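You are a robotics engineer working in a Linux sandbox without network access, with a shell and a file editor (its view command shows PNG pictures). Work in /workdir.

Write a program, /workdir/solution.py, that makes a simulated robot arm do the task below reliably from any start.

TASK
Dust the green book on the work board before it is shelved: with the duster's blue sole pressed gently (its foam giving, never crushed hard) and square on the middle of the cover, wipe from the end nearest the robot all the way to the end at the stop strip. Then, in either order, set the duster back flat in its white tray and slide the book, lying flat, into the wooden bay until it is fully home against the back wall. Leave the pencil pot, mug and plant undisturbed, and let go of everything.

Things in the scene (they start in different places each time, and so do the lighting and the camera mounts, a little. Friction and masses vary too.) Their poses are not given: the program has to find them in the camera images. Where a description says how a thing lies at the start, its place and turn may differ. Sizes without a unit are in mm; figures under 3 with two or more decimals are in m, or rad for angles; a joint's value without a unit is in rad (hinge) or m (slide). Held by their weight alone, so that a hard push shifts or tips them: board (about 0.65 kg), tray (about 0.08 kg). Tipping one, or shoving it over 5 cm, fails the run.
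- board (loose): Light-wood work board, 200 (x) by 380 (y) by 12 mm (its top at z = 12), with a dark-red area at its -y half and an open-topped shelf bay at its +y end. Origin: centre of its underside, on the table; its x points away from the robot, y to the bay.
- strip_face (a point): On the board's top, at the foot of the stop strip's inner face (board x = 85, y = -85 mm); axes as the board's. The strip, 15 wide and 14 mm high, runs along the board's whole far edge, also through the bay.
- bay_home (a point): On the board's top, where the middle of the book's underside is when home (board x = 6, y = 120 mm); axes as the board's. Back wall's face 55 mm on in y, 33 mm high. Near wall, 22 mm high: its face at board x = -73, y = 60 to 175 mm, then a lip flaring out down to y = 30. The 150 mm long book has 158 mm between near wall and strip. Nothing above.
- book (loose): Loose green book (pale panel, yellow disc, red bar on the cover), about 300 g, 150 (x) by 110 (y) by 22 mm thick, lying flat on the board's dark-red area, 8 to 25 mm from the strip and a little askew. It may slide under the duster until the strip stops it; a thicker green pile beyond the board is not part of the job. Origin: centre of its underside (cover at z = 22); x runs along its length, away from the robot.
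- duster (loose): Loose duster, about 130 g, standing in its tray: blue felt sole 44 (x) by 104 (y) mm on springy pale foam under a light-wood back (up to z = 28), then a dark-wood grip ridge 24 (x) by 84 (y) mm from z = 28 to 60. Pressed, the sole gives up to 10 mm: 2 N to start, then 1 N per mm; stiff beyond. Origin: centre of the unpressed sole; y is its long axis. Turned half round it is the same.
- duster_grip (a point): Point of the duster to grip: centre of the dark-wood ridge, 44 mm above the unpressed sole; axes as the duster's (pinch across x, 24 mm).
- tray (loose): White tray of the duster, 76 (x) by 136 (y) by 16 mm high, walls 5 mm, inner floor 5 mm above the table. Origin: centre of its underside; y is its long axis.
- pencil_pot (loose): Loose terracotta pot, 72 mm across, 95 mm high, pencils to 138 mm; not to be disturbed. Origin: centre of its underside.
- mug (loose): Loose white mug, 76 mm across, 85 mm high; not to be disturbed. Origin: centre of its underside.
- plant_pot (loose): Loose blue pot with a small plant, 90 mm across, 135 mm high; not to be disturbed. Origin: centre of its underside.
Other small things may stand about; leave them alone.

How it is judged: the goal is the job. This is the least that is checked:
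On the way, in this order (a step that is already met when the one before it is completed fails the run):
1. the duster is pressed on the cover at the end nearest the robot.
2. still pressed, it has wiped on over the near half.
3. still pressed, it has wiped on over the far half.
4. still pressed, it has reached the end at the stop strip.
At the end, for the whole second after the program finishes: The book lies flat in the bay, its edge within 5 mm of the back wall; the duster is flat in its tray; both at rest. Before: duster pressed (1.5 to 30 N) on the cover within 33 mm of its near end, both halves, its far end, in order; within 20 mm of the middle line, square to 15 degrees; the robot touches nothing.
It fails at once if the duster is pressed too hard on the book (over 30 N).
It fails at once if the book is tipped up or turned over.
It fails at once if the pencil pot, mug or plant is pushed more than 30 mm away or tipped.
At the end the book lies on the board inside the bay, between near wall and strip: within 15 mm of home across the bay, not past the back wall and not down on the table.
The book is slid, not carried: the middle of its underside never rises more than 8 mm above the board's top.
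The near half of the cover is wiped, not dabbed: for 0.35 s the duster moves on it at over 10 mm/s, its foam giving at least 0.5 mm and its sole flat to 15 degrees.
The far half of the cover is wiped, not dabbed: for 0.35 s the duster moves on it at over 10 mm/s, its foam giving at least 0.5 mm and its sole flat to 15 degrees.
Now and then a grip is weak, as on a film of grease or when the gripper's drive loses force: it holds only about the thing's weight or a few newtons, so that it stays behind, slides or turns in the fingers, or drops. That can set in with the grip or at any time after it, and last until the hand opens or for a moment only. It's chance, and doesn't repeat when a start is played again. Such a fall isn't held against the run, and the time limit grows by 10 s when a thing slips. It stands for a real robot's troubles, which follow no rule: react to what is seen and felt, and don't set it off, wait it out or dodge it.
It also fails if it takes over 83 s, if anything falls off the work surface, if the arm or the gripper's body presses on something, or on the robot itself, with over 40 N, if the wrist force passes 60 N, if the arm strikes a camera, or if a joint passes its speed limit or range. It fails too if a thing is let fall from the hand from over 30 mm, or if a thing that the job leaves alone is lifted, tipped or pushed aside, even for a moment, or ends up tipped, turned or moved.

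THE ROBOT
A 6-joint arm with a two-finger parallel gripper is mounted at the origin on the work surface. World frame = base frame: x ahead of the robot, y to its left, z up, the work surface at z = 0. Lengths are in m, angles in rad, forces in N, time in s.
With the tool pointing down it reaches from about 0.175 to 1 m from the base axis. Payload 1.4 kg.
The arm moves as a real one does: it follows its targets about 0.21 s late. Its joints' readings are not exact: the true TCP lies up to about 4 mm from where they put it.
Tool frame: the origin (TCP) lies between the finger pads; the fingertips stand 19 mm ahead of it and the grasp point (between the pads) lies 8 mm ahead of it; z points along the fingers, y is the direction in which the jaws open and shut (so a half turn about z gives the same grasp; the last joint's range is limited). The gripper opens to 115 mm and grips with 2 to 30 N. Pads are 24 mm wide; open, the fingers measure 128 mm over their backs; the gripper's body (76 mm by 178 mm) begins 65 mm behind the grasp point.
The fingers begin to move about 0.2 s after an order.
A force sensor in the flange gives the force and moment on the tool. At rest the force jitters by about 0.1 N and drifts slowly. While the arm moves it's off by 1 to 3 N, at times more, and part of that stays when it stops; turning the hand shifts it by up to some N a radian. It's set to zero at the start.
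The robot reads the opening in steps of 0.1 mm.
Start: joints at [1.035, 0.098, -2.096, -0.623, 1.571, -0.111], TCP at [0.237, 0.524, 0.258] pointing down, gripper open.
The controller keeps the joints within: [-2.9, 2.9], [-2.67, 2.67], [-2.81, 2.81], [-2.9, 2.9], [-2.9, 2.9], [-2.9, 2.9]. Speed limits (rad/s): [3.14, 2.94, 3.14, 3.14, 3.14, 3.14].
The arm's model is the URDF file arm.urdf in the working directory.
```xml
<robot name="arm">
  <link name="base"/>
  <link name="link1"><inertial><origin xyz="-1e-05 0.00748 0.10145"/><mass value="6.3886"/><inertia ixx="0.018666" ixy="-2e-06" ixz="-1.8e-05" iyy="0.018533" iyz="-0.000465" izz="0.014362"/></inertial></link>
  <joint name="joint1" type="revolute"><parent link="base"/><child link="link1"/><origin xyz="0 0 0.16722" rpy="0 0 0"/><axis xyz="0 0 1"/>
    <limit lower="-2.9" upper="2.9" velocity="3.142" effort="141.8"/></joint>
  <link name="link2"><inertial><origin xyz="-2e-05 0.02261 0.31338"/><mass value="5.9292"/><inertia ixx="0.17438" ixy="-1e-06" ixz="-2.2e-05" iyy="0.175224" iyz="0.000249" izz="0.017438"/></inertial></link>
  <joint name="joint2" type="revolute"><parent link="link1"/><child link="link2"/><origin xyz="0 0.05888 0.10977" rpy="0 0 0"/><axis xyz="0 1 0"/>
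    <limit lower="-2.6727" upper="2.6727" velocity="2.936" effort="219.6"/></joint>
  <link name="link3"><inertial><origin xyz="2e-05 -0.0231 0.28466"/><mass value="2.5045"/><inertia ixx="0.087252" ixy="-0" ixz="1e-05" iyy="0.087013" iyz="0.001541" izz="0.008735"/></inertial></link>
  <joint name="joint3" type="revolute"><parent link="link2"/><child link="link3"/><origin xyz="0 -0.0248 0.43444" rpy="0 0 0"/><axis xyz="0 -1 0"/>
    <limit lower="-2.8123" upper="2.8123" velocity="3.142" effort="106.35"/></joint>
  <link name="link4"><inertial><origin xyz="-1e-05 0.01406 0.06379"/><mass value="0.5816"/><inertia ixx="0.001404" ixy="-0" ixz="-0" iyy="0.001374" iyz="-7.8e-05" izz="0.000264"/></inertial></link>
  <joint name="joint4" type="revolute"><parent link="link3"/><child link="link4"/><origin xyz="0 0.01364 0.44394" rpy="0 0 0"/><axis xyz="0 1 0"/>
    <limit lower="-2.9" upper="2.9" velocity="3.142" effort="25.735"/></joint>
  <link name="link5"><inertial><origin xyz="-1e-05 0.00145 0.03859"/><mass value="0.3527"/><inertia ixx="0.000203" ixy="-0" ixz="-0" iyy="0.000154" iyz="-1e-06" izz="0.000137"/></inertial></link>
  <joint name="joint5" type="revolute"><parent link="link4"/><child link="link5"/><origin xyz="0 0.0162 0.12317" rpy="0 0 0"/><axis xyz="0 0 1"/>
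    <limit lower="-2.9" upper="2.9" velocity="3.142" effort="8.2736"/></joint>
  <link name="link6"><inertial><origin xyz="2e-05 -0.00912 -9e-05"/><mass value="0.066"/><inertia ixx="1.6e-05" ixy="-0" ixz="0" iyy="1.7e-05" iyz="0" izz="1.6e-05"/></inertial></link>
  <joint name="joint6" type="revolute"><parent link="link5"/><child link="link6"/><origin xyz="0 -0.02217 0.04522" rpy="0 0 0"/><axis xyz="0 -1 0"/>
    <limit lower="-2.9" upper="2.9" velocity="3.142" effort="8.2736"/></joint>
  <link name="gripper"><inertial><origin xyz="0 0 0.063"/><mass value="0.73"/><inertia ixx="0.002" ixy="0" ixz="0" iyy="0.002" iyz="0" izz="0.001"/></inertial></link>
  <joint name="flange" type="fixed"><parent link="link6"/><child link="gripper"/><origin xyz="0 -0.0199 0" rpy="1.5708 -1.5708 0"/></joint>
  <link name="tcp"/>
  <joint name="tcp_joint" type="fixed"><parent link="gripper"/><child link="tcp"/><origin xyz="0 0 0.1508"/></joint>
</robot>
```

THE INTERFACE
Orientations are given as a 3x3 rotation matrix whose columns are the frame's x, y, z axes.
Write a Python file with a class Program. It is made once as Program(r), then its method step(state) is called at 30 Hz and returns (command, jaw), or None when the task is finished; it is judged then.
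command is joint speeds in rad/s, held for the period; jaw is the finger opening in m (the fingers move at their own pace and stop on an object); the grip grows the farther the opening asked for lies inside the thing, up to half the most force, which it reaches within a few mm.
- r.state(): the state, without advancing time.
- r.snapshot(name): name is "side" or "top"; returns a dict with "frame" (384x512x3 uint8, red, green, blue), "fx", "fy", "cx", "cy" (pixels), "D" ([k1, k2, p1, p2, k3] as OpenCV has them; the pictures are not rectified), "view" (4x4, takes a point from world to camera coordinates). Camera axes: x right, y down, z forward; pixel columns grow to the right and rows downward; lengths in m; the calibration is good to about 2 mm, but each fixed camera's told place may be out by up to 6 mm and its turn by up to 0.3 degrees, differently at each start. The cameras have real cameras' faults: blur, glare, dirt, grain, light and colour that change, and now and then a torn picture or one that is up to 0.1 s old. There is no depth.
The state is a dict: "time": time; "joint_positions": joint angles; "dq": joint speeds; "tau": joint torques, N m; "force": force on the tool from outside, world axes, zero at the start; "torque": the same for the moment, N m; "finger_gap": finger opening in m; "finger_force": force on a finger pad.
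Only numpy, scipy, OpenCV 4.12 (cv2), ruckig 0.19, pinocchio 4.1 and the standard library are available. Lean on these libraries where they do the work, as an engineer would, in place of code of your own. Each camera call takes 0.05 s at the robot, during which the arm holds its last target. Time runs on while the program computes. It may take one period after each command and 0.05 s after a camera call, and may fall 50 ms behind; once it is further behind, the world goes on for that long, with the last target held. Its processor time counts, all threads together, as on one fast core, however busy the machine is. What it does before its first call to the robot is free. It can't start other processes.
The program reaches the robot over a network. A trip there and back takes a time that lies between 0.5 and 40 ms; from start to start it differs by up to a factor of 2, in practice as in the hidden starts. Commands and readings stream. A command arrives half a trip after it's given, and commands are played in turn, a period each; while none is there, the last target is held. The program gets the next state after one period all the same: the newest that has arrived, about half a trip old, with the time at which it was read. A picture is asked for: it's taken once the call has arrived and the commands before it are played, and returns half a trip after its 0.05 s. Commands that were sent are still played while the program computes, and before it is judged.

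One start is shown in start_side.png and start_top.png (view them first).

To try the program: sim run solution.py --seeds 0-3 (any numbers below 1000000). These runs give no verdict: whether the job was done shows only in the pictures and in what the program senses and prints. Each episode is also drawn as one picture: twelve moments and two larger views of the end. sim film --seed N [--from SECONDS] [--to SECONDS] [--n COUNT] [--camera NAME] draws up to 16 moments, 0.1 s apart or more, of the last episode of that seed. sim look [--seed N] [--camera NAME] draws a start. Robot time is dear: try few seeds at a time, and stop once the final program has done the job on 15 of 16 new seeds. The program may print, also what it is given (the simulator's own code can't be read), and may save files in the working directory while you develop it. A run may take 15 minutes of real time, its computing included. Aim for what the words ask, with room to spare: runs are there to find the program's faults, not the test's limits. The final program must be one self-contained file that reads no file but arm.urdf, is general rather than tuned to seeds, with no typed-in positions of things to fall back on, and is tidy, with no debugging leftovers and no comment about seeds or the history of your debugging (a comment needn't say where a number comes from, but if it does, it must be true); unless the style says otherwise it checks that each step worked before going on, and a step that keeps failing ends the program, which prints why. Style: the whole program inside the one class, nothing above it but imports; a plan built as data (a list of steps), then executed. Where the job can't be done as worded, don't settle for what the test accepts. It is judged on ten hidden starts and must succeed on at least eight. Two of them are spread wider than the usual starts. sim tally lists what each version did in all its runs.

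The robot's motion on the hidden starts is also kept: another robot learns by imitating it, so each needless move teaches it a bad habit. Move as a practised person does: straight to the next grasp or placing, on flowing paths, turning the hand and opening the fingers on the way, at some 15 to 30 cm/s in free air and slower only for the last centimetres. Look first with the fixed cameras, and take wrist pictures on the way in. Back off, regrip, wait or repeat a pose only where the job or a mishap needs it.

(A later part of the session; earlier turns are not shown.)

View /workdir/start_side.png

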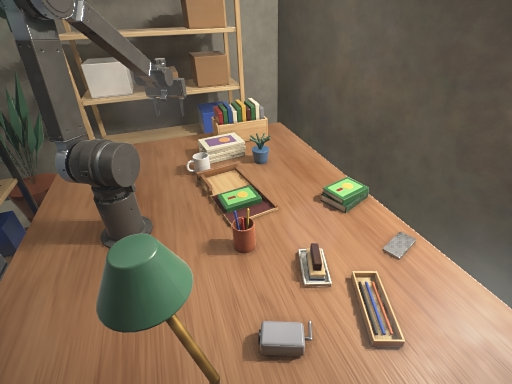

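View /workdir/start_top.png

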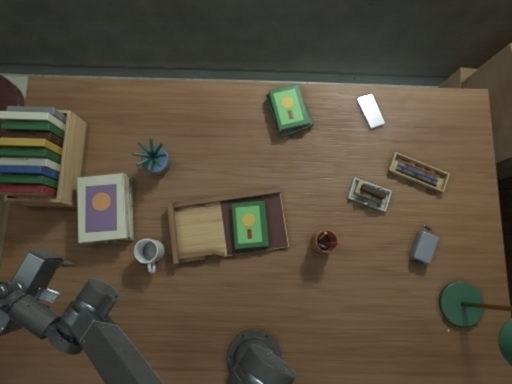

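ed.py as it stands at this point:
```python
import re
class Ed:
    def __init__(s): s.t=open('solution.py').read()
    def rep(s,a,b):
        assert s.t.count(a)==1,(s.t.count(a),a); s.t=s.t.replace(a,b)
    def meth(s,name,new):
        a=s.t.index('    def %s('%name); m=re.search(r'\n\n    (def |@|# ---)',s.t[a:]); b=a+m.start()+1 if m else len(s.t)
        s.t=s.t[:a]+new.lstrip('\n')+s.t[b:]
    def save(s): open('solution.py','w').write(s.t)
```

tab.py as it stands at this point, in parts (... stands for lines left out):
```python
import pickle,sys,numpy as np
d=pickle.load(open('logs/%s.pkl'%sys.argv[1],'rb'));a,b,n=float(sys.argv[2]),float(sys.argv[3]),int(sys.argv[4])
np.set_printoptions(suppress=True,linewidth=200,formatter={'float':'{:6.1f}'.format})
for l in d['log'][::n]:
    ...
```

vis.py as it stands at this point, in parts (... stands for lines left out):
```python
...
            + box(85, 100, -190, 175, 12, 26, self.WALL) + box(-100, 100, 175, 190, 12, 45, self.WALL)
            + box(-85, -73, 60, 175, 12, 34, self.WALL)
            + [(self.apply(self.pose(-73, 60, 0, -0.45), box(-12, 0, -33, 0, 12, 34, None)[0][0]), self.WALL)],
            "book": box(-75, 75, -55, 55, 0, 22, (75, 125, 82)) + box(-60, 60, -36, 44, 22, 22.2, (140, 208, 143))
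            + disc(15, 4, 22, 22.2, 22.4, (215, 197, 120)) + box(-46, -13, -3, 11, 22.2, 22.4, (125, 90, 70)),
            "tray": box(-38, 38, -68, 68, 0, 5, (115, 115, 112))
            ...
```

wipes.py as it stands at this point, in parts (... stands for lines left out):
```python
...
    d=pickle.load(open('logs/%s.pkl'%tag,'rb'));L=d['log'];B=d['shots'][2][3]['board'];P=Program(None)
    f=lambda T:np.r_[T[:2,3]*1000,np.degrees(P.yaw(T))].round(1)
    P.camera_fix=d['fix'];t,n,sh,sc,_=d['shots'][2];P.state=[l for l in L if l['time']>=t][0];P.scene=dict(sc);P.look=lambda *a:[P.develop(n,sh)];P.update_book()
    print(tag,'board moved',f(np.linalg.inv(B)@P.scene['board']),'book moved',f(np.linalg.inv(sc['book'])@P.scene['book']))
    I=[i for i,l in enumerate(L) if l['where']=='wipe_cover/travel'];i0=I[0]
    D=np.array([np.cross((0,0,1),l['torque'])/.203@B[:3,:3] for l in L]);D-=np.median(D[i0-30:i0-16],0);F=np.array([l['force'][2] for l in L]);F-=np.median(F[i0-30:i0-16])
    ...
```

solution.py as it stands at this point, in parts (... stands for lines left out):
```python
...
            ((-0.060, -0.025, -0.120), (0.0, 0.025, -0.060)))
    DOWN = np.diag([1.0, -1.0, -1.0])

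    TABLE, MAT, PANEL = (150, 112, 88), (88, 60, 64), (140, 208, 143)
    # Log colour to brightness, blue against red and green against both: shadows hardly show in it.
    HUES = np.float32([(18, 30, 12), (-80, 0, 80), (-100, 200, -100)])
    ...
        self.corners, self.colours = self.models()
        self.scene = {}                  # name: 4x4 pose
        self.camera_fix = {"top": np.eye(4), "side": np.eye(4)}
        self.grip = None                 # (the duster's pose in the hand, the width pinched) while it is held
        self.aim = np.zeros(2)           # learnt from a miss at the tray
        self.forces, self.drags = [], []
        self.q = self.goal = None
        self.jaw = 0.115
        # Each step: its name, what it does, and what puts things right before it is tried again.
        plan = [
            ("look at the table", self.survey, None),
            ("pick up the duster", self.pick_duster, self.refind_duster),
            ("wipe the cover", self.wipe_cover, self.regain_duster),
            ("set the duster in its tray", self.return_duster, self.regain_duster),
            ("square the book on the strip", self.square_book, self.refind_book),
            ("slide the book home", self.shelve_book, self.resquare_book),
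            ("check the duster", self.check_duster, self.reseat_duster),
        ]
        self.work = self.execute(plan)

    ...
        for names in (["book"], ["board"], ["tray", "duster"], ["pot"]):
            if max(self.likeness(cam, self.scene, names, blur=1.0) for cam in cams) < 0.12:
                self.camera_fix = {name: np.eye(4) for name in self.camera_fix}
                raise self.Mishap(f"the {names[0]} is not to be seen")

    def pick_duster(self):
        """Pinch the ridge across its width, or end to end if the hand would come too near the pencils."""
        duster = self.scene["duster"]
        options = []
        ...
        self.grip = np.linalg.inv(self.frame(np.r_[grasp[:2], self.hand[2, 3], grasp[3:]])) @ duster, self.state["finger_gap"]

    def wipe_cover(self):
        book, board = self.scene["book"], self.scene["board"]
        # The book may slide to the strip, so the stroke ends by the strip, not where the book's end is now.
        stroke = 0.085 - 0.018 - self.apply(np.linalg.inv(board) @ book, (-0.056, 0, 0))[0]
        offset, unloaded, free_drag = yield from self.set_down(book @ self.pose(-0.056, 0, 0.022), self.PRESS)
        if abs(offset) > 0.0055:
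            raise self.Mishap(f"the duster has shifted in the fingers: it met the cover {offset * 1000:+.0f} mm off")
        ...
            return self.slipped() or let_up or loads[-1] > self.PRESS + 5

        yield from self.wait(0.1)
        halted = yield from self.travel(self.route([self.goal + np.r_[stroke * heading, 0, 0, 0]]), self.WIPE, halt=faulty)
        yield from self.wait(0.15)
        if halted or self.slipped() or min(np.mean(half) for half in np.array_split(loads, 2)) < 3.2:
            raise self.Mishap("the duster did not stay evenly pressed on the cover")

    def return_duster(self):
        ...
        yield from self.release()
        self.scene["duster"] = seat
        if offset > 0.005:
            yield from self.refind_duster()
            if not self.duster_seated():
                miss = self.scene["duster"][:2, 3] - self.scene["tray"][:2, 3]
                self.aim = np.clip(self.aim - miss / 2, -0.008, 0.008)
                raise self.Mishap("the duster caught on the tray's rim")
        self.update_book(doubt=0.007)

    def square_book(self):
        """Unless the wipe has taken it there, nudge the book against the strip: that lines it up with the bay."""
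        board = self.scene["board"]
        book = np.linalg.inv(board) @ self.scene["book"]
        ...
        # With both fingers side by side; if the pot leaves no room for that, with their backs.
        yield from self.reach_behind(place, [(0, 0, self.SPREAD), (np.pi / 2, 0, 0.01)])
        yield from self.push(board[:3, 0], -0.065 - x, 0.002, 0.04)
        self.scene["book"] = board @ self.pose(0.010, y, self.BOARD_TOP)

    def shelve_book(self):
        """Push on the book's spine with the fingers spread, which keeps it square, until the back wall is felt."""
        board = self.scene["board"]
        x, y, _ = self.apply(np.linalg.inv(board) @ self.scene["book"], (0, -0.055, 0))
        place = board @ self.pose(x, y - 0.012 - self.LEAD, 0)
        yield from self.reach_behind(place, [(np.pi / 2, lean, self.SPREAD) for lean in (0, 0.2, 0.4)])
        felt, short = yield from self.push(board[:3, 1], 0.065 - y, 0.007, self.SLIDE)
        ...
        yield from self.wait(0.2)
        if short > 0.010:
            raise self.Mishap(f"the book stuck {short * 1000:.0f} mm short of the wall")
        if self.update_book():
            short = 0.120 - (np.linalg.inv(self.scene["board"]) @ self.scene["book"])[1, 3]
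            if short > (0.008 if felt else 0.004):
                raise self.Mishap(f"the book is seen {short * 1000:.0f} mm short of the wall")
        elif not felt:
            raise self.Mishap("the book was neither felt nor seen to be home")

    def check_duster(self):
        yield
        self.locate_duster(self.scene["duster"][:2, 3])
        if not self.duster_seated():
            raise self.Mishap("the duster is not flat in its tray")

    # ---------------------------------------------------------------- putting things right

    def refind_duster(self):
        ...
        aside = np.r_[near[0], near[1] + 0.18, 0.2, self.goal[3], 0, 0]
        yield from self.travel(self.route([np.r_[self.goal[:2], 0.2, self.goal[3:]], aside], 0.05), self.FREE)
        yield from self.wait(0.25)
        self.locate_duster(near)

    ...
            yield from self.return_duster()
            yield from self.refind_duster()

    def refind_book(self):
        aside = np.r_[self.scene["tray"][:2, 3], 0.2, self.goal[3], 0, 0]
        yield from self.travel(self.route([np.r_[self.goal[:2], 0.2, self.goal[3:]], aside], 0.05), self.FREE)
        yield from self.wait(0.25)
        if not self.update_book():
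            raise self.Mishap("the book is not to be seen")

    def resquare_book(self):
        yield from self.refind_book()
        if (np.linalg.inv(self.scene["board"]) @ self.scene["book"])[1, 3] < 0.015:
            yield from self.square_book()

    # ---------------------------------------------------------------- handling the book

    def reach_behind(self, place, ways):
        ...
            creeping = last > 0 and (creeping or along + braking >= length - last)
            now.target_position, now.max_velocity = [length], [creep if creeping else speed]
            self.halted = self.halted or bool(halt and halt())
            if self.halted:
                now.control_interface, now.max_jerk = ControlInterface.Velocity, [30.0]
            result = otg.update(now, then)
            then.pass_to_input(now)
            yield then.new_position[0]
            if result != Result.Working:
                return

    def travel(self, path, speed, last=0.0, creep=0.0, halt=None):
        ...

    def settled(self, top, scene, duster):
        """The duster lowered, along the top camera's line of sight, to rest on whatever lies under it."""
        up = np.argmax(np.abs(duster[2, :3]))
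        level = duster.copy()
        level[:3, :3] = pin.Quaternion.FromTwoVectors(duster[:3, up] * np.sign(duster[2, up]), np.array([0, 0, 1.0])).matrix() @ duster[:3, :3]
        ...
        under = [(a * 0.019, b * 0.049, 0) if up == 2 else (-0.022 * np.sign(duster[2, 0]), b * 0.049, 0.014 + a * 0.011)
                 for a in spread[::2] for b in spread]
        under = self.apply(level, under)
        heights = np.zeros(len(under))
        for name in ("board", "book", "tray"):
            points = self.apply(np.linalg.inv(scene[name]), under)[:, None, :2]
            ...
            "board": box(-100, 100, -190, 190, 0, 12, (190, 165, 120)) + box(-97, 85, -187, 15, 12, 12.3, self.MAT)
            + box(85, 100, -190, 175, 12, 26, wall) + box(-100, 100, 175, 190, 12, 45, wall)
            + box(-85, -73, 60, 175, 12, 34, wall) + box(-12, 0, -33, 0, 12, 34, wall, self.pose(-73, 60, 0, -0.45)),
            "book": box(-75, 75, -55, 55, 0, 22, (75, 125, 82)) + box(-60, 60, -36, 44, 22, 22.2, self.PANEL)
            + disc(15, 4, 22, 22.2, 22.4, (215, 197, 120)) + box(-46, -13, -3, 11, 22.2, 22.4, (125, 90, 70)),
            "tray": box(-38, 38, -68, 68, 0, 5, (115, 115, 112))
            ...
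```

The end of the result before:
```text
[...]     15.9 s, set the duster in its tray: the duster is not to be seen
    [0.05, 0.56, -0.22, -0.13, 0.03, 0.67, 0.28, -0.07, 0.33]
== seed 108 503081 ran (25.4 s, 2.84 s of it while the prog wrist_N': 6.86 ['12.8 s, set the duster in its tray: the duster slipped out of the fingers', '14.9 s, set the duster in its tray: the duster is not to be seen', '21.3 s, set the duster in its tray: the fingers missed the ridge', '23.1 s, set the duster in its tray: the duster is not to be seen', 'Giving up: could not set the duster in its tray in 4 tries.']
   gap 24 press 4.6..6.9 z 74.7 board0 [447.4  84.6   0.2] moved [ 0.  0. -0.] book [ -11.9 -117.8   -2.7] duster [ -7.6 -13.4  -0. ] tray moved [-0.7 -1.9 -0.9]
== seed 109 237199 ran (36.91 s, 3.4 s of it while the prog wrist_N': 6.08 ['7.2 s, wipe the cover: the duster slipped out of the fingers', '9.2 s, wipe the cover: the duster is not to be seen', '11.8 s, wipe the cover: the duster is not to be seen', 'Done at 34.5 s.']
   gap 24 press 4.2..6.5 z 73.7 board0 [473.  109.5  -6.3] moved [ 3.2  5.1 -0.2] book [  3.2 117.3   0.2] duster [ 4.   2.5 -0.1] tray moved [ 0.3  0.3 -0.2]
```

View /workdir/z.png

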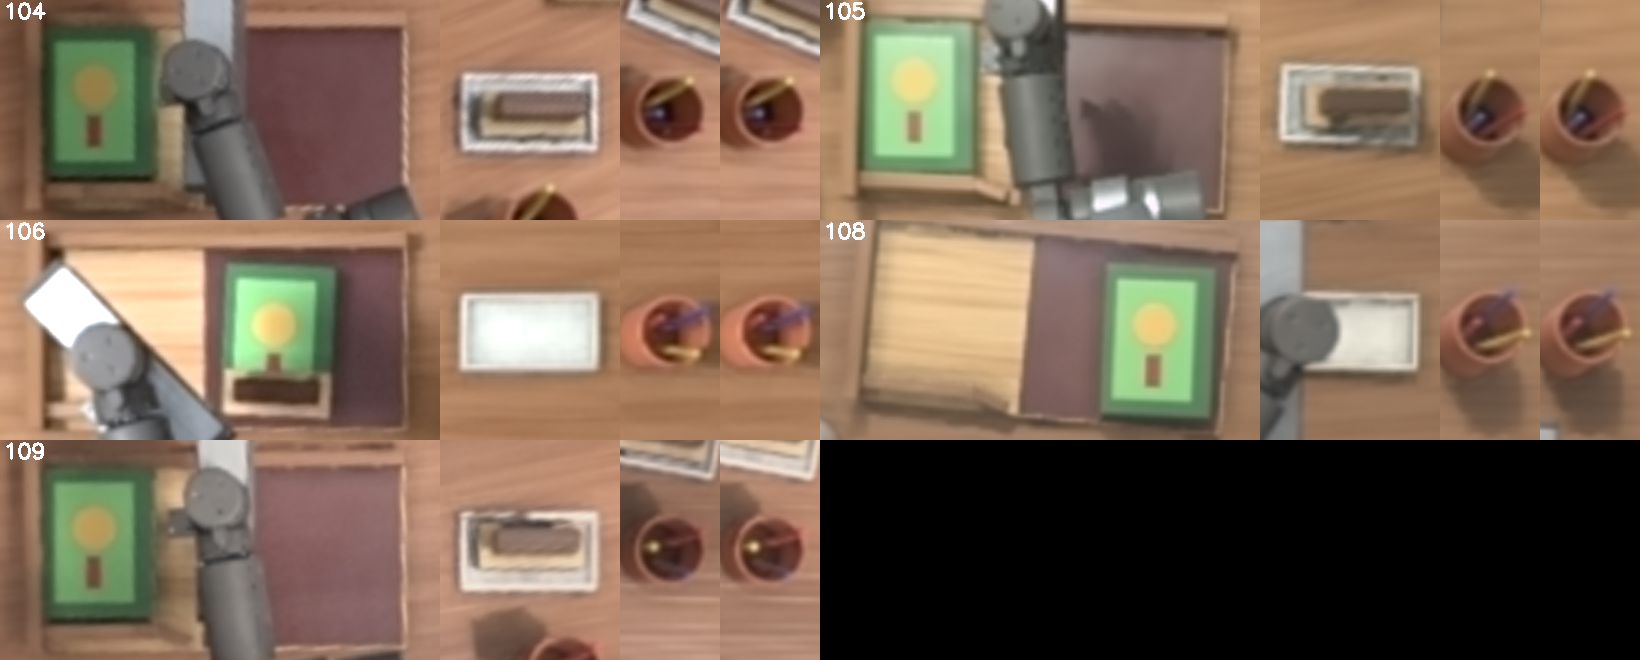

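```bash
cd /workdir; ls -t logs | head -7; cat > looks.py <<'E'
import pickle,sys
from solution import *
A=[]
for tag in sys.argv[1:]:
    d=pickle.load(open('logs/%s.pkl'%tag,'rb'));S=d['shots'];n=0
    for i in range(2,len(S)-1):
        if S[i][1]=='top' and S[i+1][1]=='side' and S[i][0]==S[i+1][0] and n<2:
            im=np.hstack([S[i][2][0]['frame'][120:290,170:420],S[i+1][2][0]['frame'][140:310,170:380]])[...,::-1]
            im=cv2.resize(im,None,fx=2,fy=2,interpolation=cv2.INTER_CUBIC);cv2.putText(im,'%s %d %.1f'%(tag,i,S[i][0]),(3,18),0,.7,(255,255,255),2);A.append(im);n+=1
if len(A)%2:A.append(A[0]*0)
cv2.imwrite('z.png',np.vstack([np.hstack(A[i:i+2]) for i in range(0,len(A),2)]))
E
python3 looks.py $(ls -t logs | head -6 | sed s/.pkl//)
```

View /workdir/z.png

```text
237199.pkl
503081.pkl
477882.pkl
150982.pkl
11460.pkl
99565.pkl
44800.pkl
```

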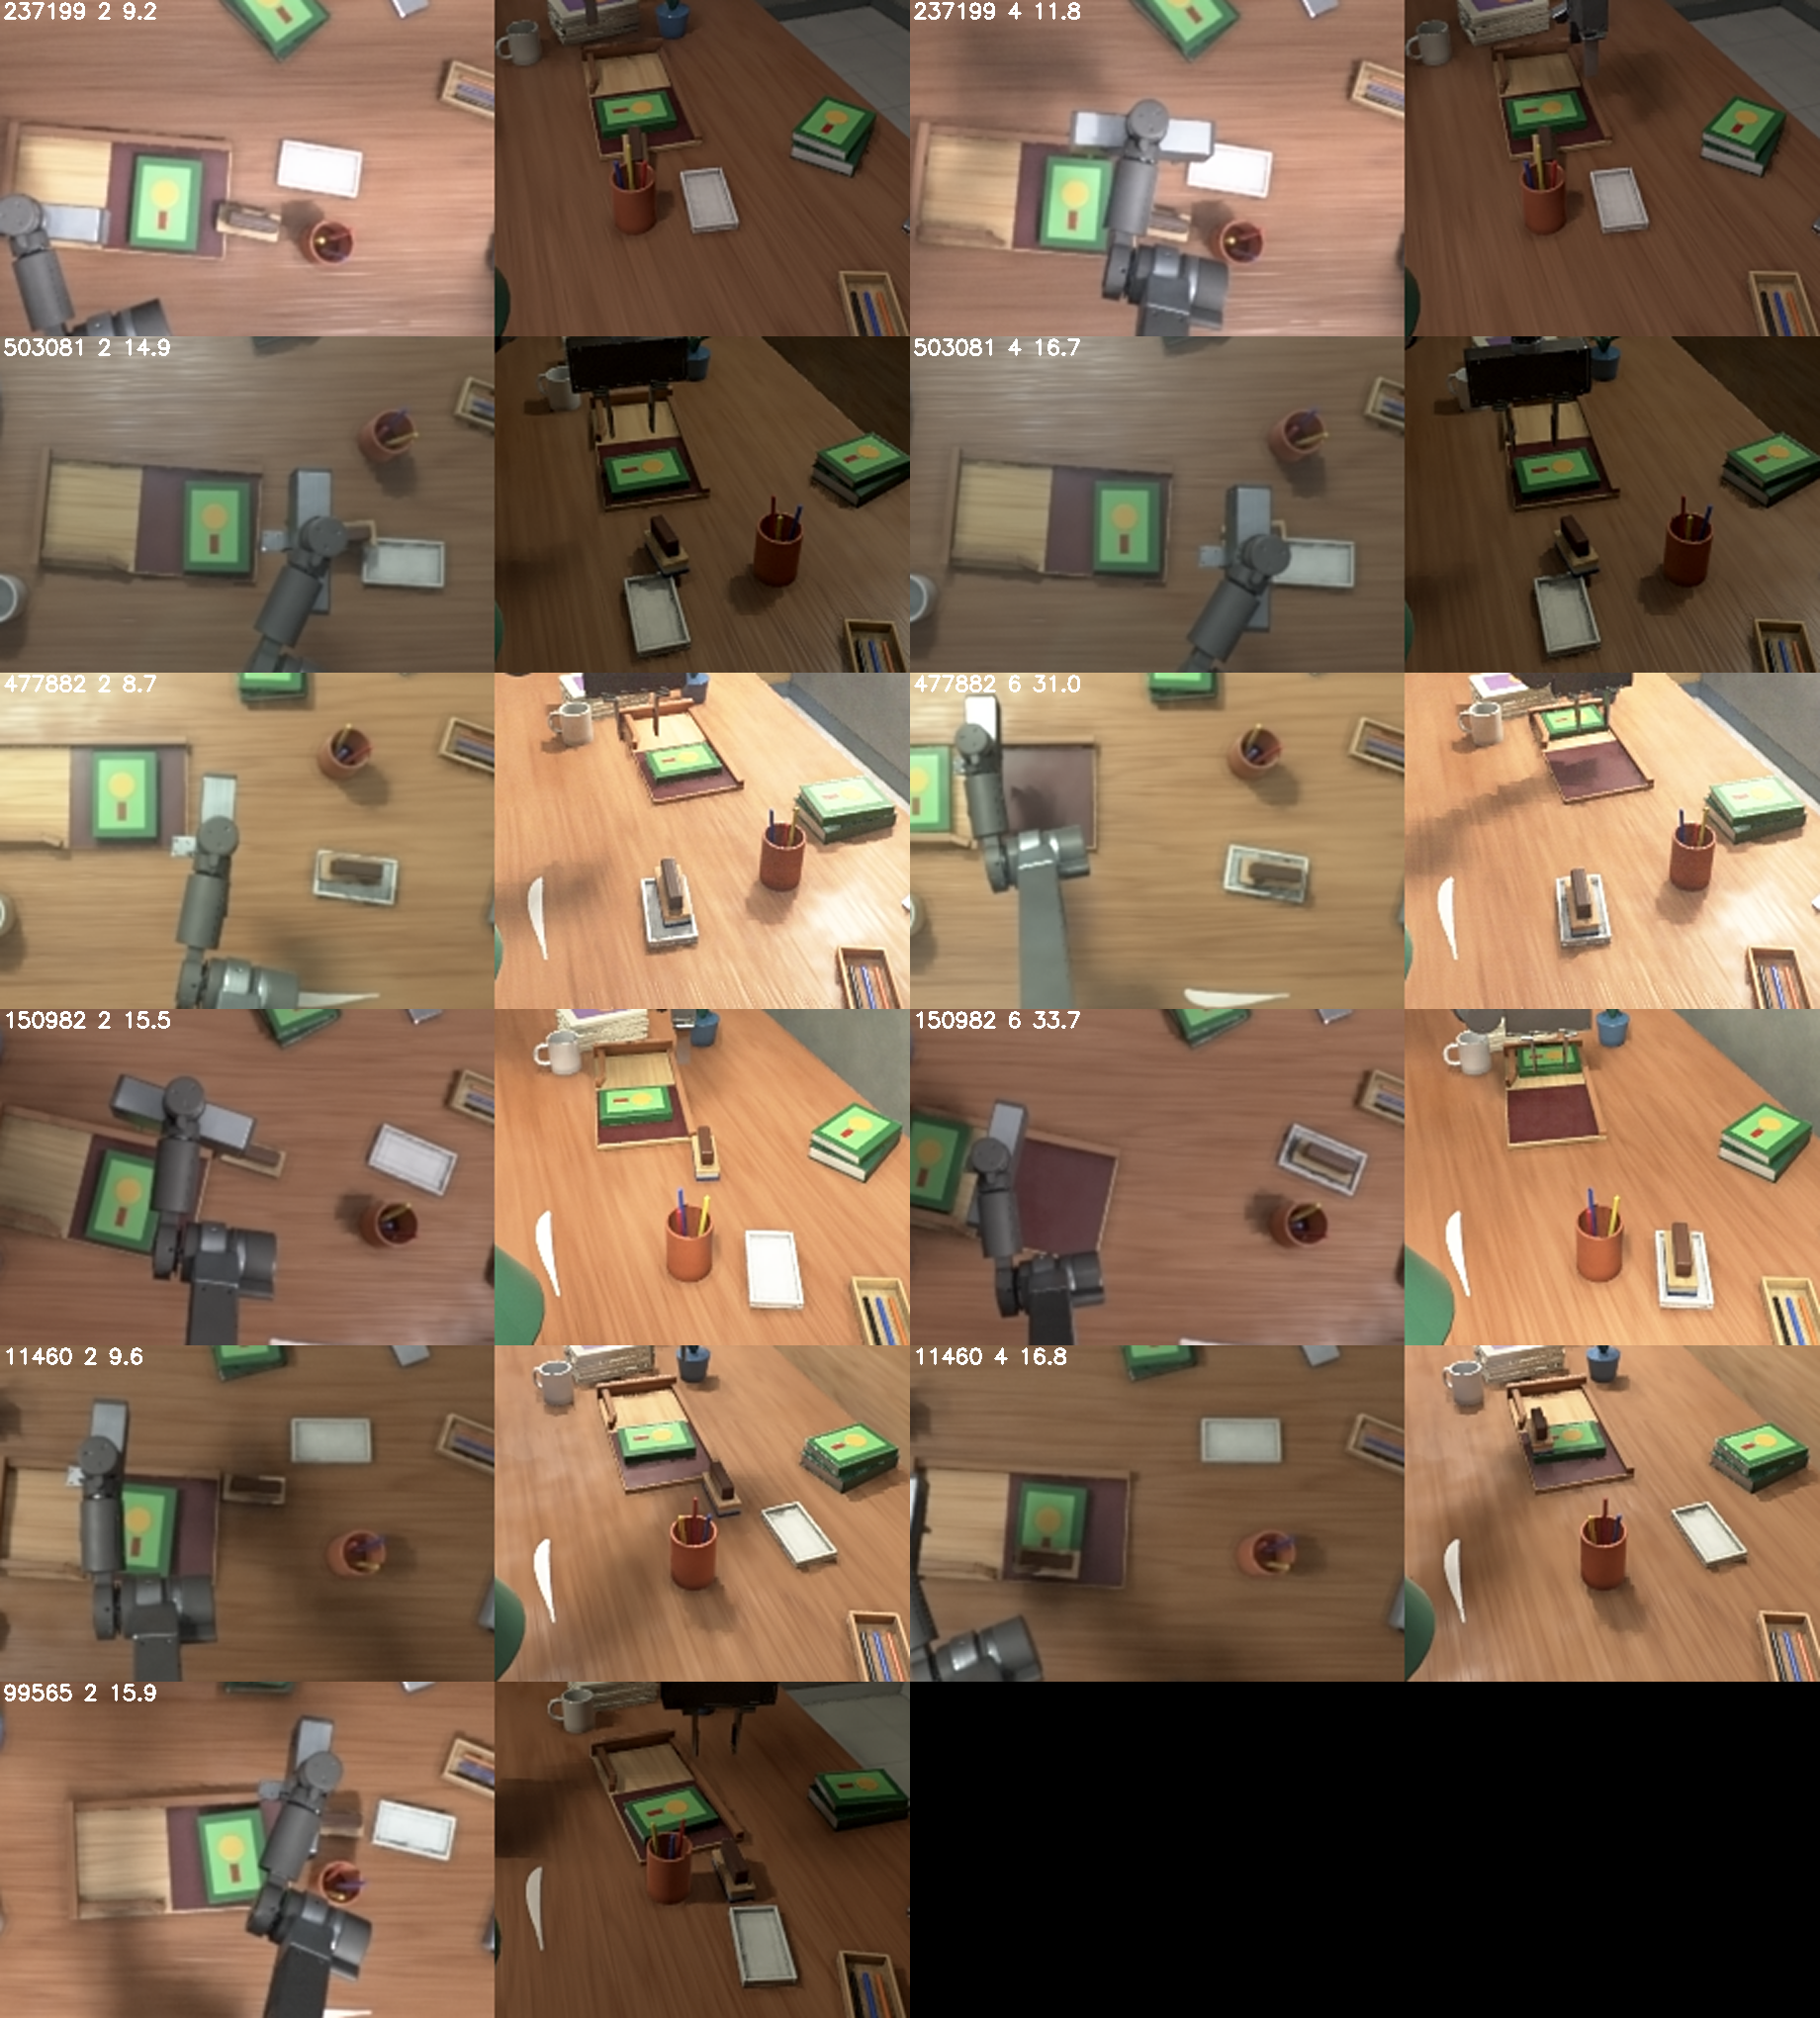

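```bash
cd /workdir; python3 - <<'E'
from ed import Ed
e=Ed()
a=e.t.index('            ("look at the table"');b=e.t.index("        ]\n        self.work")
e.t=e.t[:a]+'''            ("look at the table", self.survey, None),
            ("brace the book against the strip", self.square_book, self.refind_book),
            ("pick up the duster", self.pick_duster, self.refind_duster),
            ("wipe the cover", self.wipe_cover, self.regain_duster),
            ("set the duster in its tray", self.return_duster, self.regain_duster),
            ("slide the book home", self.shelve_book, self.refind_book),
            ("check the duster", self.check_duster, self.reseat_duster),
'''+e.t[b:]
e.rep("TRIES = 4","TRIES = 5")
e.rep("        self.grip = None                 # (","        self.first = None                # the cameras' pictures and the scene at the start\n        self.grip = None                 # (")
e.rep('''is not to be seen")

    def pick_duster''','''is not to be seen")
        self.first = cams, dict(self.scene)

    def pick_duster''')
e.rep('''        book, board = self.scene["book"], self.scene["board"]
        # The book may slide to the strip, so the stroke ends by the strip, not where the book's end is now.
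        stroke = 0.085 - 0.018 - self.apply(np.linalg.inv(board) @ book, (-0.056, 0, 0))[0]
''','''        """One pressed stroke along the middle of the cover, the sole reaching just over each end."""
        book = self.scene["book"]
''')
e.rep("self.pose(-0.056, 0, 0.022)","self.pose(-0.057, 0, 0.022)")
e.rep("np.r_[stroke * heading","np.r_[2 * 0.057 * heading")
e.rep('''        yield from self.wait(0.15)
        if halted''','''        yield from self.wait(0.15)
        self.scene["duster"] = self.hand @ self.grip[0]
        if halted''')
e.rep("self.update_book(doubt=0.007)","self.update_book()")
e.rep('''"""Unless the wipe has taken it there, nudge the book against the strip: that lines it up with the bay."""''','''"""Nudge the book against the strip, which holds it for the wipe and lines it up with the bay."""''')
e.rep("> 0.006:\n            return\n","> 0.004 or book[1, 3] > 0.015:\n            return\n")
e.rep("self.pose(0.010, y, self.BOARD_TOP)","self.pose(0.011, y, self.BOARD_TOP)")
e.rep('''is felt."""
        board = self.scene["board"]
''','''is felt."""
        yield from self.square_book()
        board = self.scene["board"]
''')
e.rep('''    def resquare_book(self):
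        yield from self.refind_book()
        if (np.linalg.inv(self.scene["board"]) @ self.scene["book"])[1, 3] < 0.015:
            yield from self.square_book()

''','')
e.meth('check_duster','''
    def check_duster(self):
        yield
        self.locate_duster(self.look(), [self.scene["tray"][:2, 3]])
        if not self.duster_seated():
            raise self.Mishap("the duster is not flat in its tray")
''')
e.meth('refind_duster','''
    def stand_aside(self, x, y):
        """Let go and take the hand up and out of the cameras' way."""
        yield from self.release()
        up = np.r_[self.goal[:2], 0.2, self.goal[3:]]
        aside = self.both_ways(self.frame(np.r_[max(x, 0.4), y, 0.2, self.goal[3], 0, 0]))[0]
        yield from self.travel(self.route([up, aside], 0.06), self.FREE)
        yield from self.wait(0.25)

    def refind_duster(self):
        """It lies somewhere between where it last was and where the hand is now."""
        if self.goal[2] < 0.19 or not self.trail:
            self.trail = [self.scene["duster"][:2, 3], self.hand[:2, 3]]
        x, y = np.max(self.trail, axis=0)
        yield from self.stand_aside(min(x, 0.55), min(max(y + 0.2, self.goal[1] + 0.05), 0.4))
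        cams = self.look()
        self.locate_duster(cams, self.trail)
        self.update_book(cams[0])
''')
e.rep("        self.aim = np.zeros(2) ","        self.trail = []                  # the ends of the stretch where the duster was lost\n        self.aim = np.zeros(2) ")
e.meth('refind_book','''
    def refind_book(self):
        yield from self.stand_aside(self.scene["book"][0, 3], self.scene["board"][1, 3] - 0.3)
        if not self.update_book(self.look(["top"])[0]):
            raise self.Mishap("the book is not to be seen")
''')
e.rep('''rim")
        self.update_book()''','''rim")
        self.update_book(self.look(["top"])[0])''')
e.rep("if self.update_book():",'if self.update_book(self.look(["top"])[0]):')
e.meth('update_book','''
    def update_book(self, top):
        """Find the book again and follow any shift of the board, from above; true if the book was seen."""
        board = self.scene["board"]
        turns = self.yaw(board) + np.radians([-12, -6, 0, 6, 12])
        hits = self.search(top, {"book": self.pose(0, 0, self.BOARD_TOP)}, board[:2, 3], 0.15, turns, self.MAT)
        scene = self.fit([top], {**self.scene, **self.best(hits)[1]}, ["book"], blurs=(1.5, 1, 0, 0))
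        if self.likeness(top, scene, ["book"], blur=1.0) < 0.35:
            return False
        self.scene = scene
        self.scene["board"] = self.track_board(top)
        return True

    def track_board(self, top):
        """The board's pose now, from how its bare parts have moved since the first picture."""
        (before, _), start = self.first
        cell = 0.002
        x, y = np.meshgrid(np.arange(-0.11, 0.11, cell), np.arange(-0.21, 0.21, cell))
        points = self.apply(start["board"], np.dstack([x, y, np.full_like(x, self.BOARD_TOP)]))
        maps, usable = [], np.ones(x.shape, np.uint8)
        for cam, scene in ((before, start), (top, self.scene)):
            pixels = np.float32(self.project(cam, points))
            maps.append(cv2.remap(self.detail(cam["hues"][..., 0] + cam["hues"][..., 2], 0), pixels, None, cv2.INTER_LINEAR))
            usable &= np.uint8(cv2.remap(cam["clear"], pixels, None, cv2.INTER_NEAREST))
            for name, size in (("book", (0.082, 0.062)), ("duster", (0.03, 0.06))):
                usable &= np.any(np.abs(self.apply(np.linalg.inv(scene[name]), points)[..., :2]) > size, axis=2)
        usable = cv2.erode(usable, np.ones((7, 7)))
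        corner = self.pose(x[0, 0], y[0, 0], 0)
        moved = np.linalg.inv(start["board"] @ corner) @ self.scene["board"] @ corner
        warp = np.float32(np.c_[moved[:2, :2], moved[:2, 3] / cell])
        try:
            for blur in (21, 5):
                _, warp = cv2.findTransformECC(*maps, warp, cv2.MOTION_EUCLIDEAN, (3, 25, 1e-4), usable, blur)
        except cv2.error:
            return self.scene["board"]
        return start["board"] @ corner @ self.pose(*warp[:, 2] * cell, 0, self.yaw(warp)) @ np.linalg.inv(corner)
''')
e.meth('locate_duster','''
    def locate_duster(self, cams, trail):
        """Find the duster wherever it came to rest near some points: in its tray, on the book, the board or the table."""
        scene = {name: T for name, T in self.scene.items() if name != "duster"}
        changes = [self.changes(cam, before) for cam, before in zip(cams, self.first[0])]
        low, high = np.min(trail, axis=0), np.max(trail, axis=0)
        hits = self.search(changes[0], {"duster": self.pose(0, 0, 0.015)}, (low + high) / 2, (high - low).max() / 2 + 0.1,
                           np.radians(np.arange(-90, 90, 12)), self.TABLE)
        options = []
        for _, hit in self.distinct(hits, "duster", 4):
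            duster = hit["duster"]
            for blurs in ((2, 1.5), (1, 1)):
                duster = self.fit(changes[:1], {"duster": self.settled(cams[0], scene, duster)}, ["duster"], blurs=blurs, recolour=False)["duster"]
            # At an edge it may lie on it or beside it; the side camera tells which.
            for shift in (0, -0.005, 0.005):
                for axis in ((0,) if shift == 0 else (0, 1)):
                    option = {"duster": self.settled(cams[0], scene, duster @ self.nudge(np.eye(4), shift * np.eye(6)[axis]))}
                    options.append((sum(self.likeness(cam, option, option, blur=1.0) for cam in changes), option))
        self.dbg = [round(o[0], 2) for o in options]
        score, found = self.best(options)
        if score < 0.4:
            raise self.Mishap("the duster is not to be seen")
        near_tray = np.linalg.norm(found["duster"][:2, 3] - scene["tray"][:2, 3]) < 0.05
        self.scene = self.fit(cams, {**scene, **found}, ["tray", "duster"] if near_tray else ["duster"], blurs=(1, 1, 0, 0))

    def changes(self, cam, before):
        """A camera's picture with bare table in place of the arm and of all that is as it was at the start."""
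        difference = cam["hues"] - before["hues"]
        difference -= cv2.blur(difference * cam["clear"], (61, 61))
        keep = np.clip(np.linalg.norm(cv2.GaussianBlur(difference, (0, 0), 0.8), axis=2) / 10 - 1, 0, 1)
        tray = self.project(cam, self.outline(self.first[1], ["duster"]).reshape(-1, 3))
        cv2.fillConvexPoly(keep, cv2.convexHull(np.int32(tray)), 1)
        keep = cv2.morphologyEx(keep, cv2.MORPH_CLOSE, np.ones((5, 5)))[..., None] * cam["clear"]
        image = cam["image"] * keep + np.float32(self.TABLE) * (1 - keep)
        return {**cam, "image": image, "hues": self.hues(image)}
''')
a=e.t.index("        up = np.argmax");b=e.t.index("        heights = np.zeros")
e.t=e.t[:a]+'''        level = self.pose(*duster[:3, 3], self.yaw(duster))
        under = self.apply(level, [(x, y, 0) for x in np.linspace(-0.02, 0.02, 9) for y in np.linspace(-0.05, 0.05, 21)])
'''+e.t[b:]
e.rep("TABLE, MAT, PANEL = (150, 112, 88), (88, 60, 64), (140, 208, 143)","TABLE, MAT = (150, 112, 88), (88, 60, 64)")
e.rep("22.2, self.PANEL)","22.2, (140, 208, 143))")
e.rep('''            if self.halted:
                now.control_interface, now.max_jerk = ControlInterface.Velocity, [30.0]
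            result = otg.update(now, then)
            then.pass_to_input(now)
            yield then.new_position[0]
            if result != Result.Working:
                return''','''            slowing = creeping and rate > creep + 1e-4 and not self.halted
            now.control_interface = ControlInterface.Velocity if slowing or self.halted else ControlInterface.Position
            now.target_velocity, now.max_jerk = [creep if slowing else 0.0], [30.0 if self.halted else 8.0]
            result = otg.update(now, then)
            then.pass_to_input(now)
            yield then.new_position[0]
            if result != Result.Working and not slowing:
                return''')
e.rep("+ 0.11)\n","+ 0.11) + rate * self.PERIOD / 2\n")
e.save()
E
cat > loc.py <<'E'
import pickle,sys,time
from solution import *
np.set_printoptions(suppress=True,precision=1)
A=[]
for tag in sys.argv[1:]:
    d=pickle.load(open('logs/%s.pkl'%tag,'rb'));S=d['shots'];L=d['log'];P=Program(None);P.camera_fix=d['fix']
    f=lambda T:np.r_[T[:2,3]*1000,np.degrees(P.yaw(T))]
    P.state=L[0];P.first=[P.develop(s[1],s[2]) for s in S[:2]],S[2][3]
    for i in range(2,len(S)):
        if S[i][1]!='top':continue
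        P.state=[l for l in L if l['time']>=S[i][0]][0];P.scene=dict(S[i][3]);P.scene['board']=S[2][3]['board']
        top=P.develop('top',S[i][2])
        if i+1<len(S) and S[i+1][1]=='side':
            cams=[top,P.develop('side',S[i+1][2])];t=time.process_time()
            try:P.locate_duster(cams,[P.scene['tray'][:2,3],P.first[1]['book'][:2,3]]);ok=''
            except P.Mishap as e:ok=str(e)
            D=P.scene['duster'];print(tag,i,ok,'%.2fs'%(time.process_time()-t),np.reshape(P.dbg,(-1,5)).tolist(),f(D),'z %.0f tilt %.0f'%(D[2,3]*1e3,np.degrees(np.arccos(min(1,D[2,2])))),P.duster_seated())
            if 'check' in P.state['where'] or 'Done' or 1:
              ims=[]
              for c,b,box in zip(cams,P.first[0],((170,120,420,290),(170,140,380,310))):
                im=np.uint8(np.clip(cv2.resize(P.crop(P.changes(c,b)['image'],box),None,fx=2,fy=2)[...,::-1],0,255)).copy()
                for bx in (2,3): cv2.polylines(im,[cv2.convexHull(np.int32((P.project(c,P.apply(D,P.corners['duster'][bx]))-box[:2]+.5)*2))],True,(255,0,255))
                ims.append(im)
              if P.state['time']<L[-1]['time']-.2 or len(A)%5==0: A.append(np.hstack(ims));cv2.putText(A[-1],'%s %d'%(tag,i),(3,18),0,.7,(255,255,255),2)
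        else:
            print(tag,i,P.update_book(top),'board moved',f(np.linalg.inv(S[2][3]['board'])@P.scene['board']),'book',f(np.linalg.inv(P.scene['board'])@P.scene['book']))
A=A[:12]
if len(A)%2:A.append(A[0]*0)
cv2.imwrite('z.png',np.vstack([np.hstack(A[i:i+2]) for i in range(0,len(A),2)]))
E
python3 - <<'E'
from solution import *
P=Program(None)
for c in([.35,.3,.012,.07],[.35,.24,.02,.025],[.22,.11,.015,.018],[.04,.04,.01,.018],[.1,.3,.012,.07],[.012,.11,.015,.018]):
    s=np.array(list(P.profile(c,None)));v=np.diff(s)*30;print(len(s)/30,np.round((c[0]-s[1:])*1e3)[-40::3],np.round(v*1e3)[-40::3])
E
OMP_NUM_THREADS=1 python3 loc.py 237199 477882 150982 11460 89693 37818 44800 348373
```

View /workdir/z.png

```text
1.7333333333333334 [287. 257. 227. 197. 167. 137. 107.  77.  48.  27.  14.   7.   1.   0.] [296. 300. 300. 300. 300. 300. 300. 300. 272. 186.  99.  70.  42.   0.]
2.6333333333333333 [75. 52. 33. 24. 21. 18. 16. 13. 11.  8.  6.  3.  1. -0.] [240. 230. 156.  66.  25.  25.  25.  25.  25.  25.  25.  25.  23.   0.]
2.9 [57. 46. 35. 24. 16. 14. 12. 10.  8.  6.  5.  3.  1.  0.] [110. 110. 110. 109.  57.  18.  18.  18.  18.  18.  18.  18.  18.   1.]
1.4666666666666666 [36. 32. 28. 24. 20. 16. 12. 10.  8.  6.  5.  3.  1.  0.] [40. 40. 40. 40. 40. 40. 39. 18. 18. 18. 18. 18. 18.  1.]
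1.1666666666666667 [100.  94.  80.  57.  32.  13.   2.  -5.  -9.  -6.  -1.   0.] [ 10.  84. 174. 245. 241. 164.  85.  69.  16. -50. -38.  -0.]
0.7666666666666667 [12. 10.  8.  6.  4.  3.  1. -0.] [10. 18. 18. 18. 18. 18. 18.  1.]
237199 2  0.15s [[0.47, 0.26, 0.39, 0.35, 0.43]] [420.7 -79.6 -15.4] z 18 tilt 18 False
237199 4 the duster is not to be seen 0.13s [[0.38, 0.25, 0.37, 0.36, 0.36], [0.26, 0.23, 0.24, 0.22, 0.29]] [ 503.8 -238.8  -10.7] z 5 tilt 0 True
237199 6 the duster is not to be seen 0.12s [[0.29, 0.21, 0.29, 0.28, 0.27], [0.25, 0.22, 0.24, 0.21, 0.27]] [ 503.8 -238.8  -10.7] z 5 tilt 0 True
237199 8 True board moved [ 0.1 -0.  -0. ] book [-13.6 -86.1   0.5]
237199 9 True board moved [1.7 3.6 0.2] book [  5.  119.3  -0.1]
237199 10  0.21s [[1.14, 0.89, 0.93, 1.02, 1.01], [0.56, 0.5, 0.49, 0.26, 0.59], [0.15, 0.06, 0.12, -0.01, 0.16], [0.44, 0.53, 0.4, 0.25, 0.42]] [ 509.1 -237.7  -10.8] z 5 tilt 0 True
477882 2  0.22s [[0.8, 0.64, 0.65, 0.76, 0.72], [0.29, 0.17, 0.28, 0.26, 0.3], [0.4, 0.33, 0.36, 0.38, 0.4]] [ 425.3 -278.1   -8.4] z 5 tilt 0 True
477882 4 True board moved [ 0. -0.  0.] book [ -3.4 -80.2  -1.6]
477882 5 True board moved [-0.7  3.3  0.3] book [ 17.6 118.5  -1.9]
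477882 6  0.23s [[0.55, 0.26, 0.6, 0.81, 0.35], [0.26, 0.22, 0.21, 0.22, 0.29], [0.28, 0.28, 0.28, 0.22, 0.29], [0.19, 0.16, 0.17, 0.17, 0.19]] [ 406.  -296.5   -5.8] z 11 tilt 15 False
150982 2  0.29s [[1.47, 1.08, 1.48, 1.19, 1.26], [0.49, 0.43, 0.5, 0.38, 0.49], [0.48, 0.39, 0.47, 0.41, 0.45], [0.64, 0.65, 0.51, 0.47, 0.57]] [ 521.4 -109.1  -16.3] z 0 tilt 0 False
150982 4 True board moved [ 0.   0.1 -0. ] book [-14.5 -70.3  -0.4]
150982 5 True board moved [0.5 3.2 0.4] book [  8.1 119.2  -0.3]
150982 6  0.29s [[1.36, 1.07, 1.3, 0.89, 1.05], [0.1, 0.08, 0.02, 0.08, 0.11]] [ 520.2 -381.6  -22.4] z 5 tilt 0 True
11460 2  0.18s [[1.36, 1.09, 1.19, 1.08, 1.29], [0.14, 0.11, 0.16, 0.2, 0.11], [0.26, 0.2, 0.27, 0.22, 0.24]] [ 545.9 -133.1   -3.3] z 0 tilt 0 False
11460 4  0.18s [[1.03, 0.83, 1.01, 0.78, 0.91], [0.09, 0.08, 0.09, 0.07, 0.05], [-0.09, -0.16, -0.13, 0.07, -0.04]] [418.4  61.7  -4.9] z 34 tilt 1 False
11460 6  0.18s [[1.17, 0.93, 1.12, 0.9, 1.09], [0.18, 0.06, 0.15, 0.25, 0.19], [0.53, 0.44, 0.5, 0.45, 0.45]] [418.6  60.9  -4.9] z 34 tilt 1 False
89693 2 True board moved [ 0.2  0.2 -0.1] book [-10.3 -37.7   3.9]
89693 3 True board moved [3.4 4.3 0.4] book [  6.4 120.3  -0.2]
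89693 4  0.17s [[0.85, 0.65, 0.72, 0.76, 0.8], [0.47, 0.41, 0.48, 0.32, 0.45]] [ 547.1 -187.9   -9.1] z 5 tilt 0 True
37818 2 True board moved [ 0.1  0.3 -0. ] book [ -9.8 -49.8   0.5]
37818 3 True board moved [1.4 3.4 0.2] book [  9.6 121.6   0.9]
37818 4  0.25s [[1.16, 0.83, 0.95, 1.04, 1.03], [0.58, 0.5, 0.62, 0.38, 0.55], [0.54, 0.49, 0.5, 0.46, 0.52], [0.17, 0.14, 0.24, 0.16, 0.17]] [ 511.  -258.6  -15.8] z 5 tilt 0 True
44800 2 True board moved [ 0.1 -0.   0.1] book [-11.3 -88.7  -0.3]
44800 3 True board moved [0.4 2.6 0. ] book [  6.7 121.    0.6]
44800 4  0.22s [[1.54, 1.17, 1.26, 1.2, 1.42], [0.24, 0.16, 0.27, 0.16, 0.19], [0.45, 0.61, 0.42, 0.2, 0.33]] [ 591.8 -329.7  -14.7] z 5 tilt 0 True
348373 2 True board moved [-0.3 -0.2 -0.1] book [ -9.8 -71.7   1.6]
348373 3 True board moved [1.7 3.8 0.3] book [  6.3 120.1  -0.6]
348373 4  0.23s [[1.34, 1.07, 1.2, 1.02, 1.21], [0.18, 0.13, 0.13, 0.17, 0.13], [0.42, 0.29, 0.43, 0.39, 0.33], [0.35, 0.36, 0.34, 0.16, 0.3]] [ 475.1 -174.7    5.8] z 5 tilt 0 True
```

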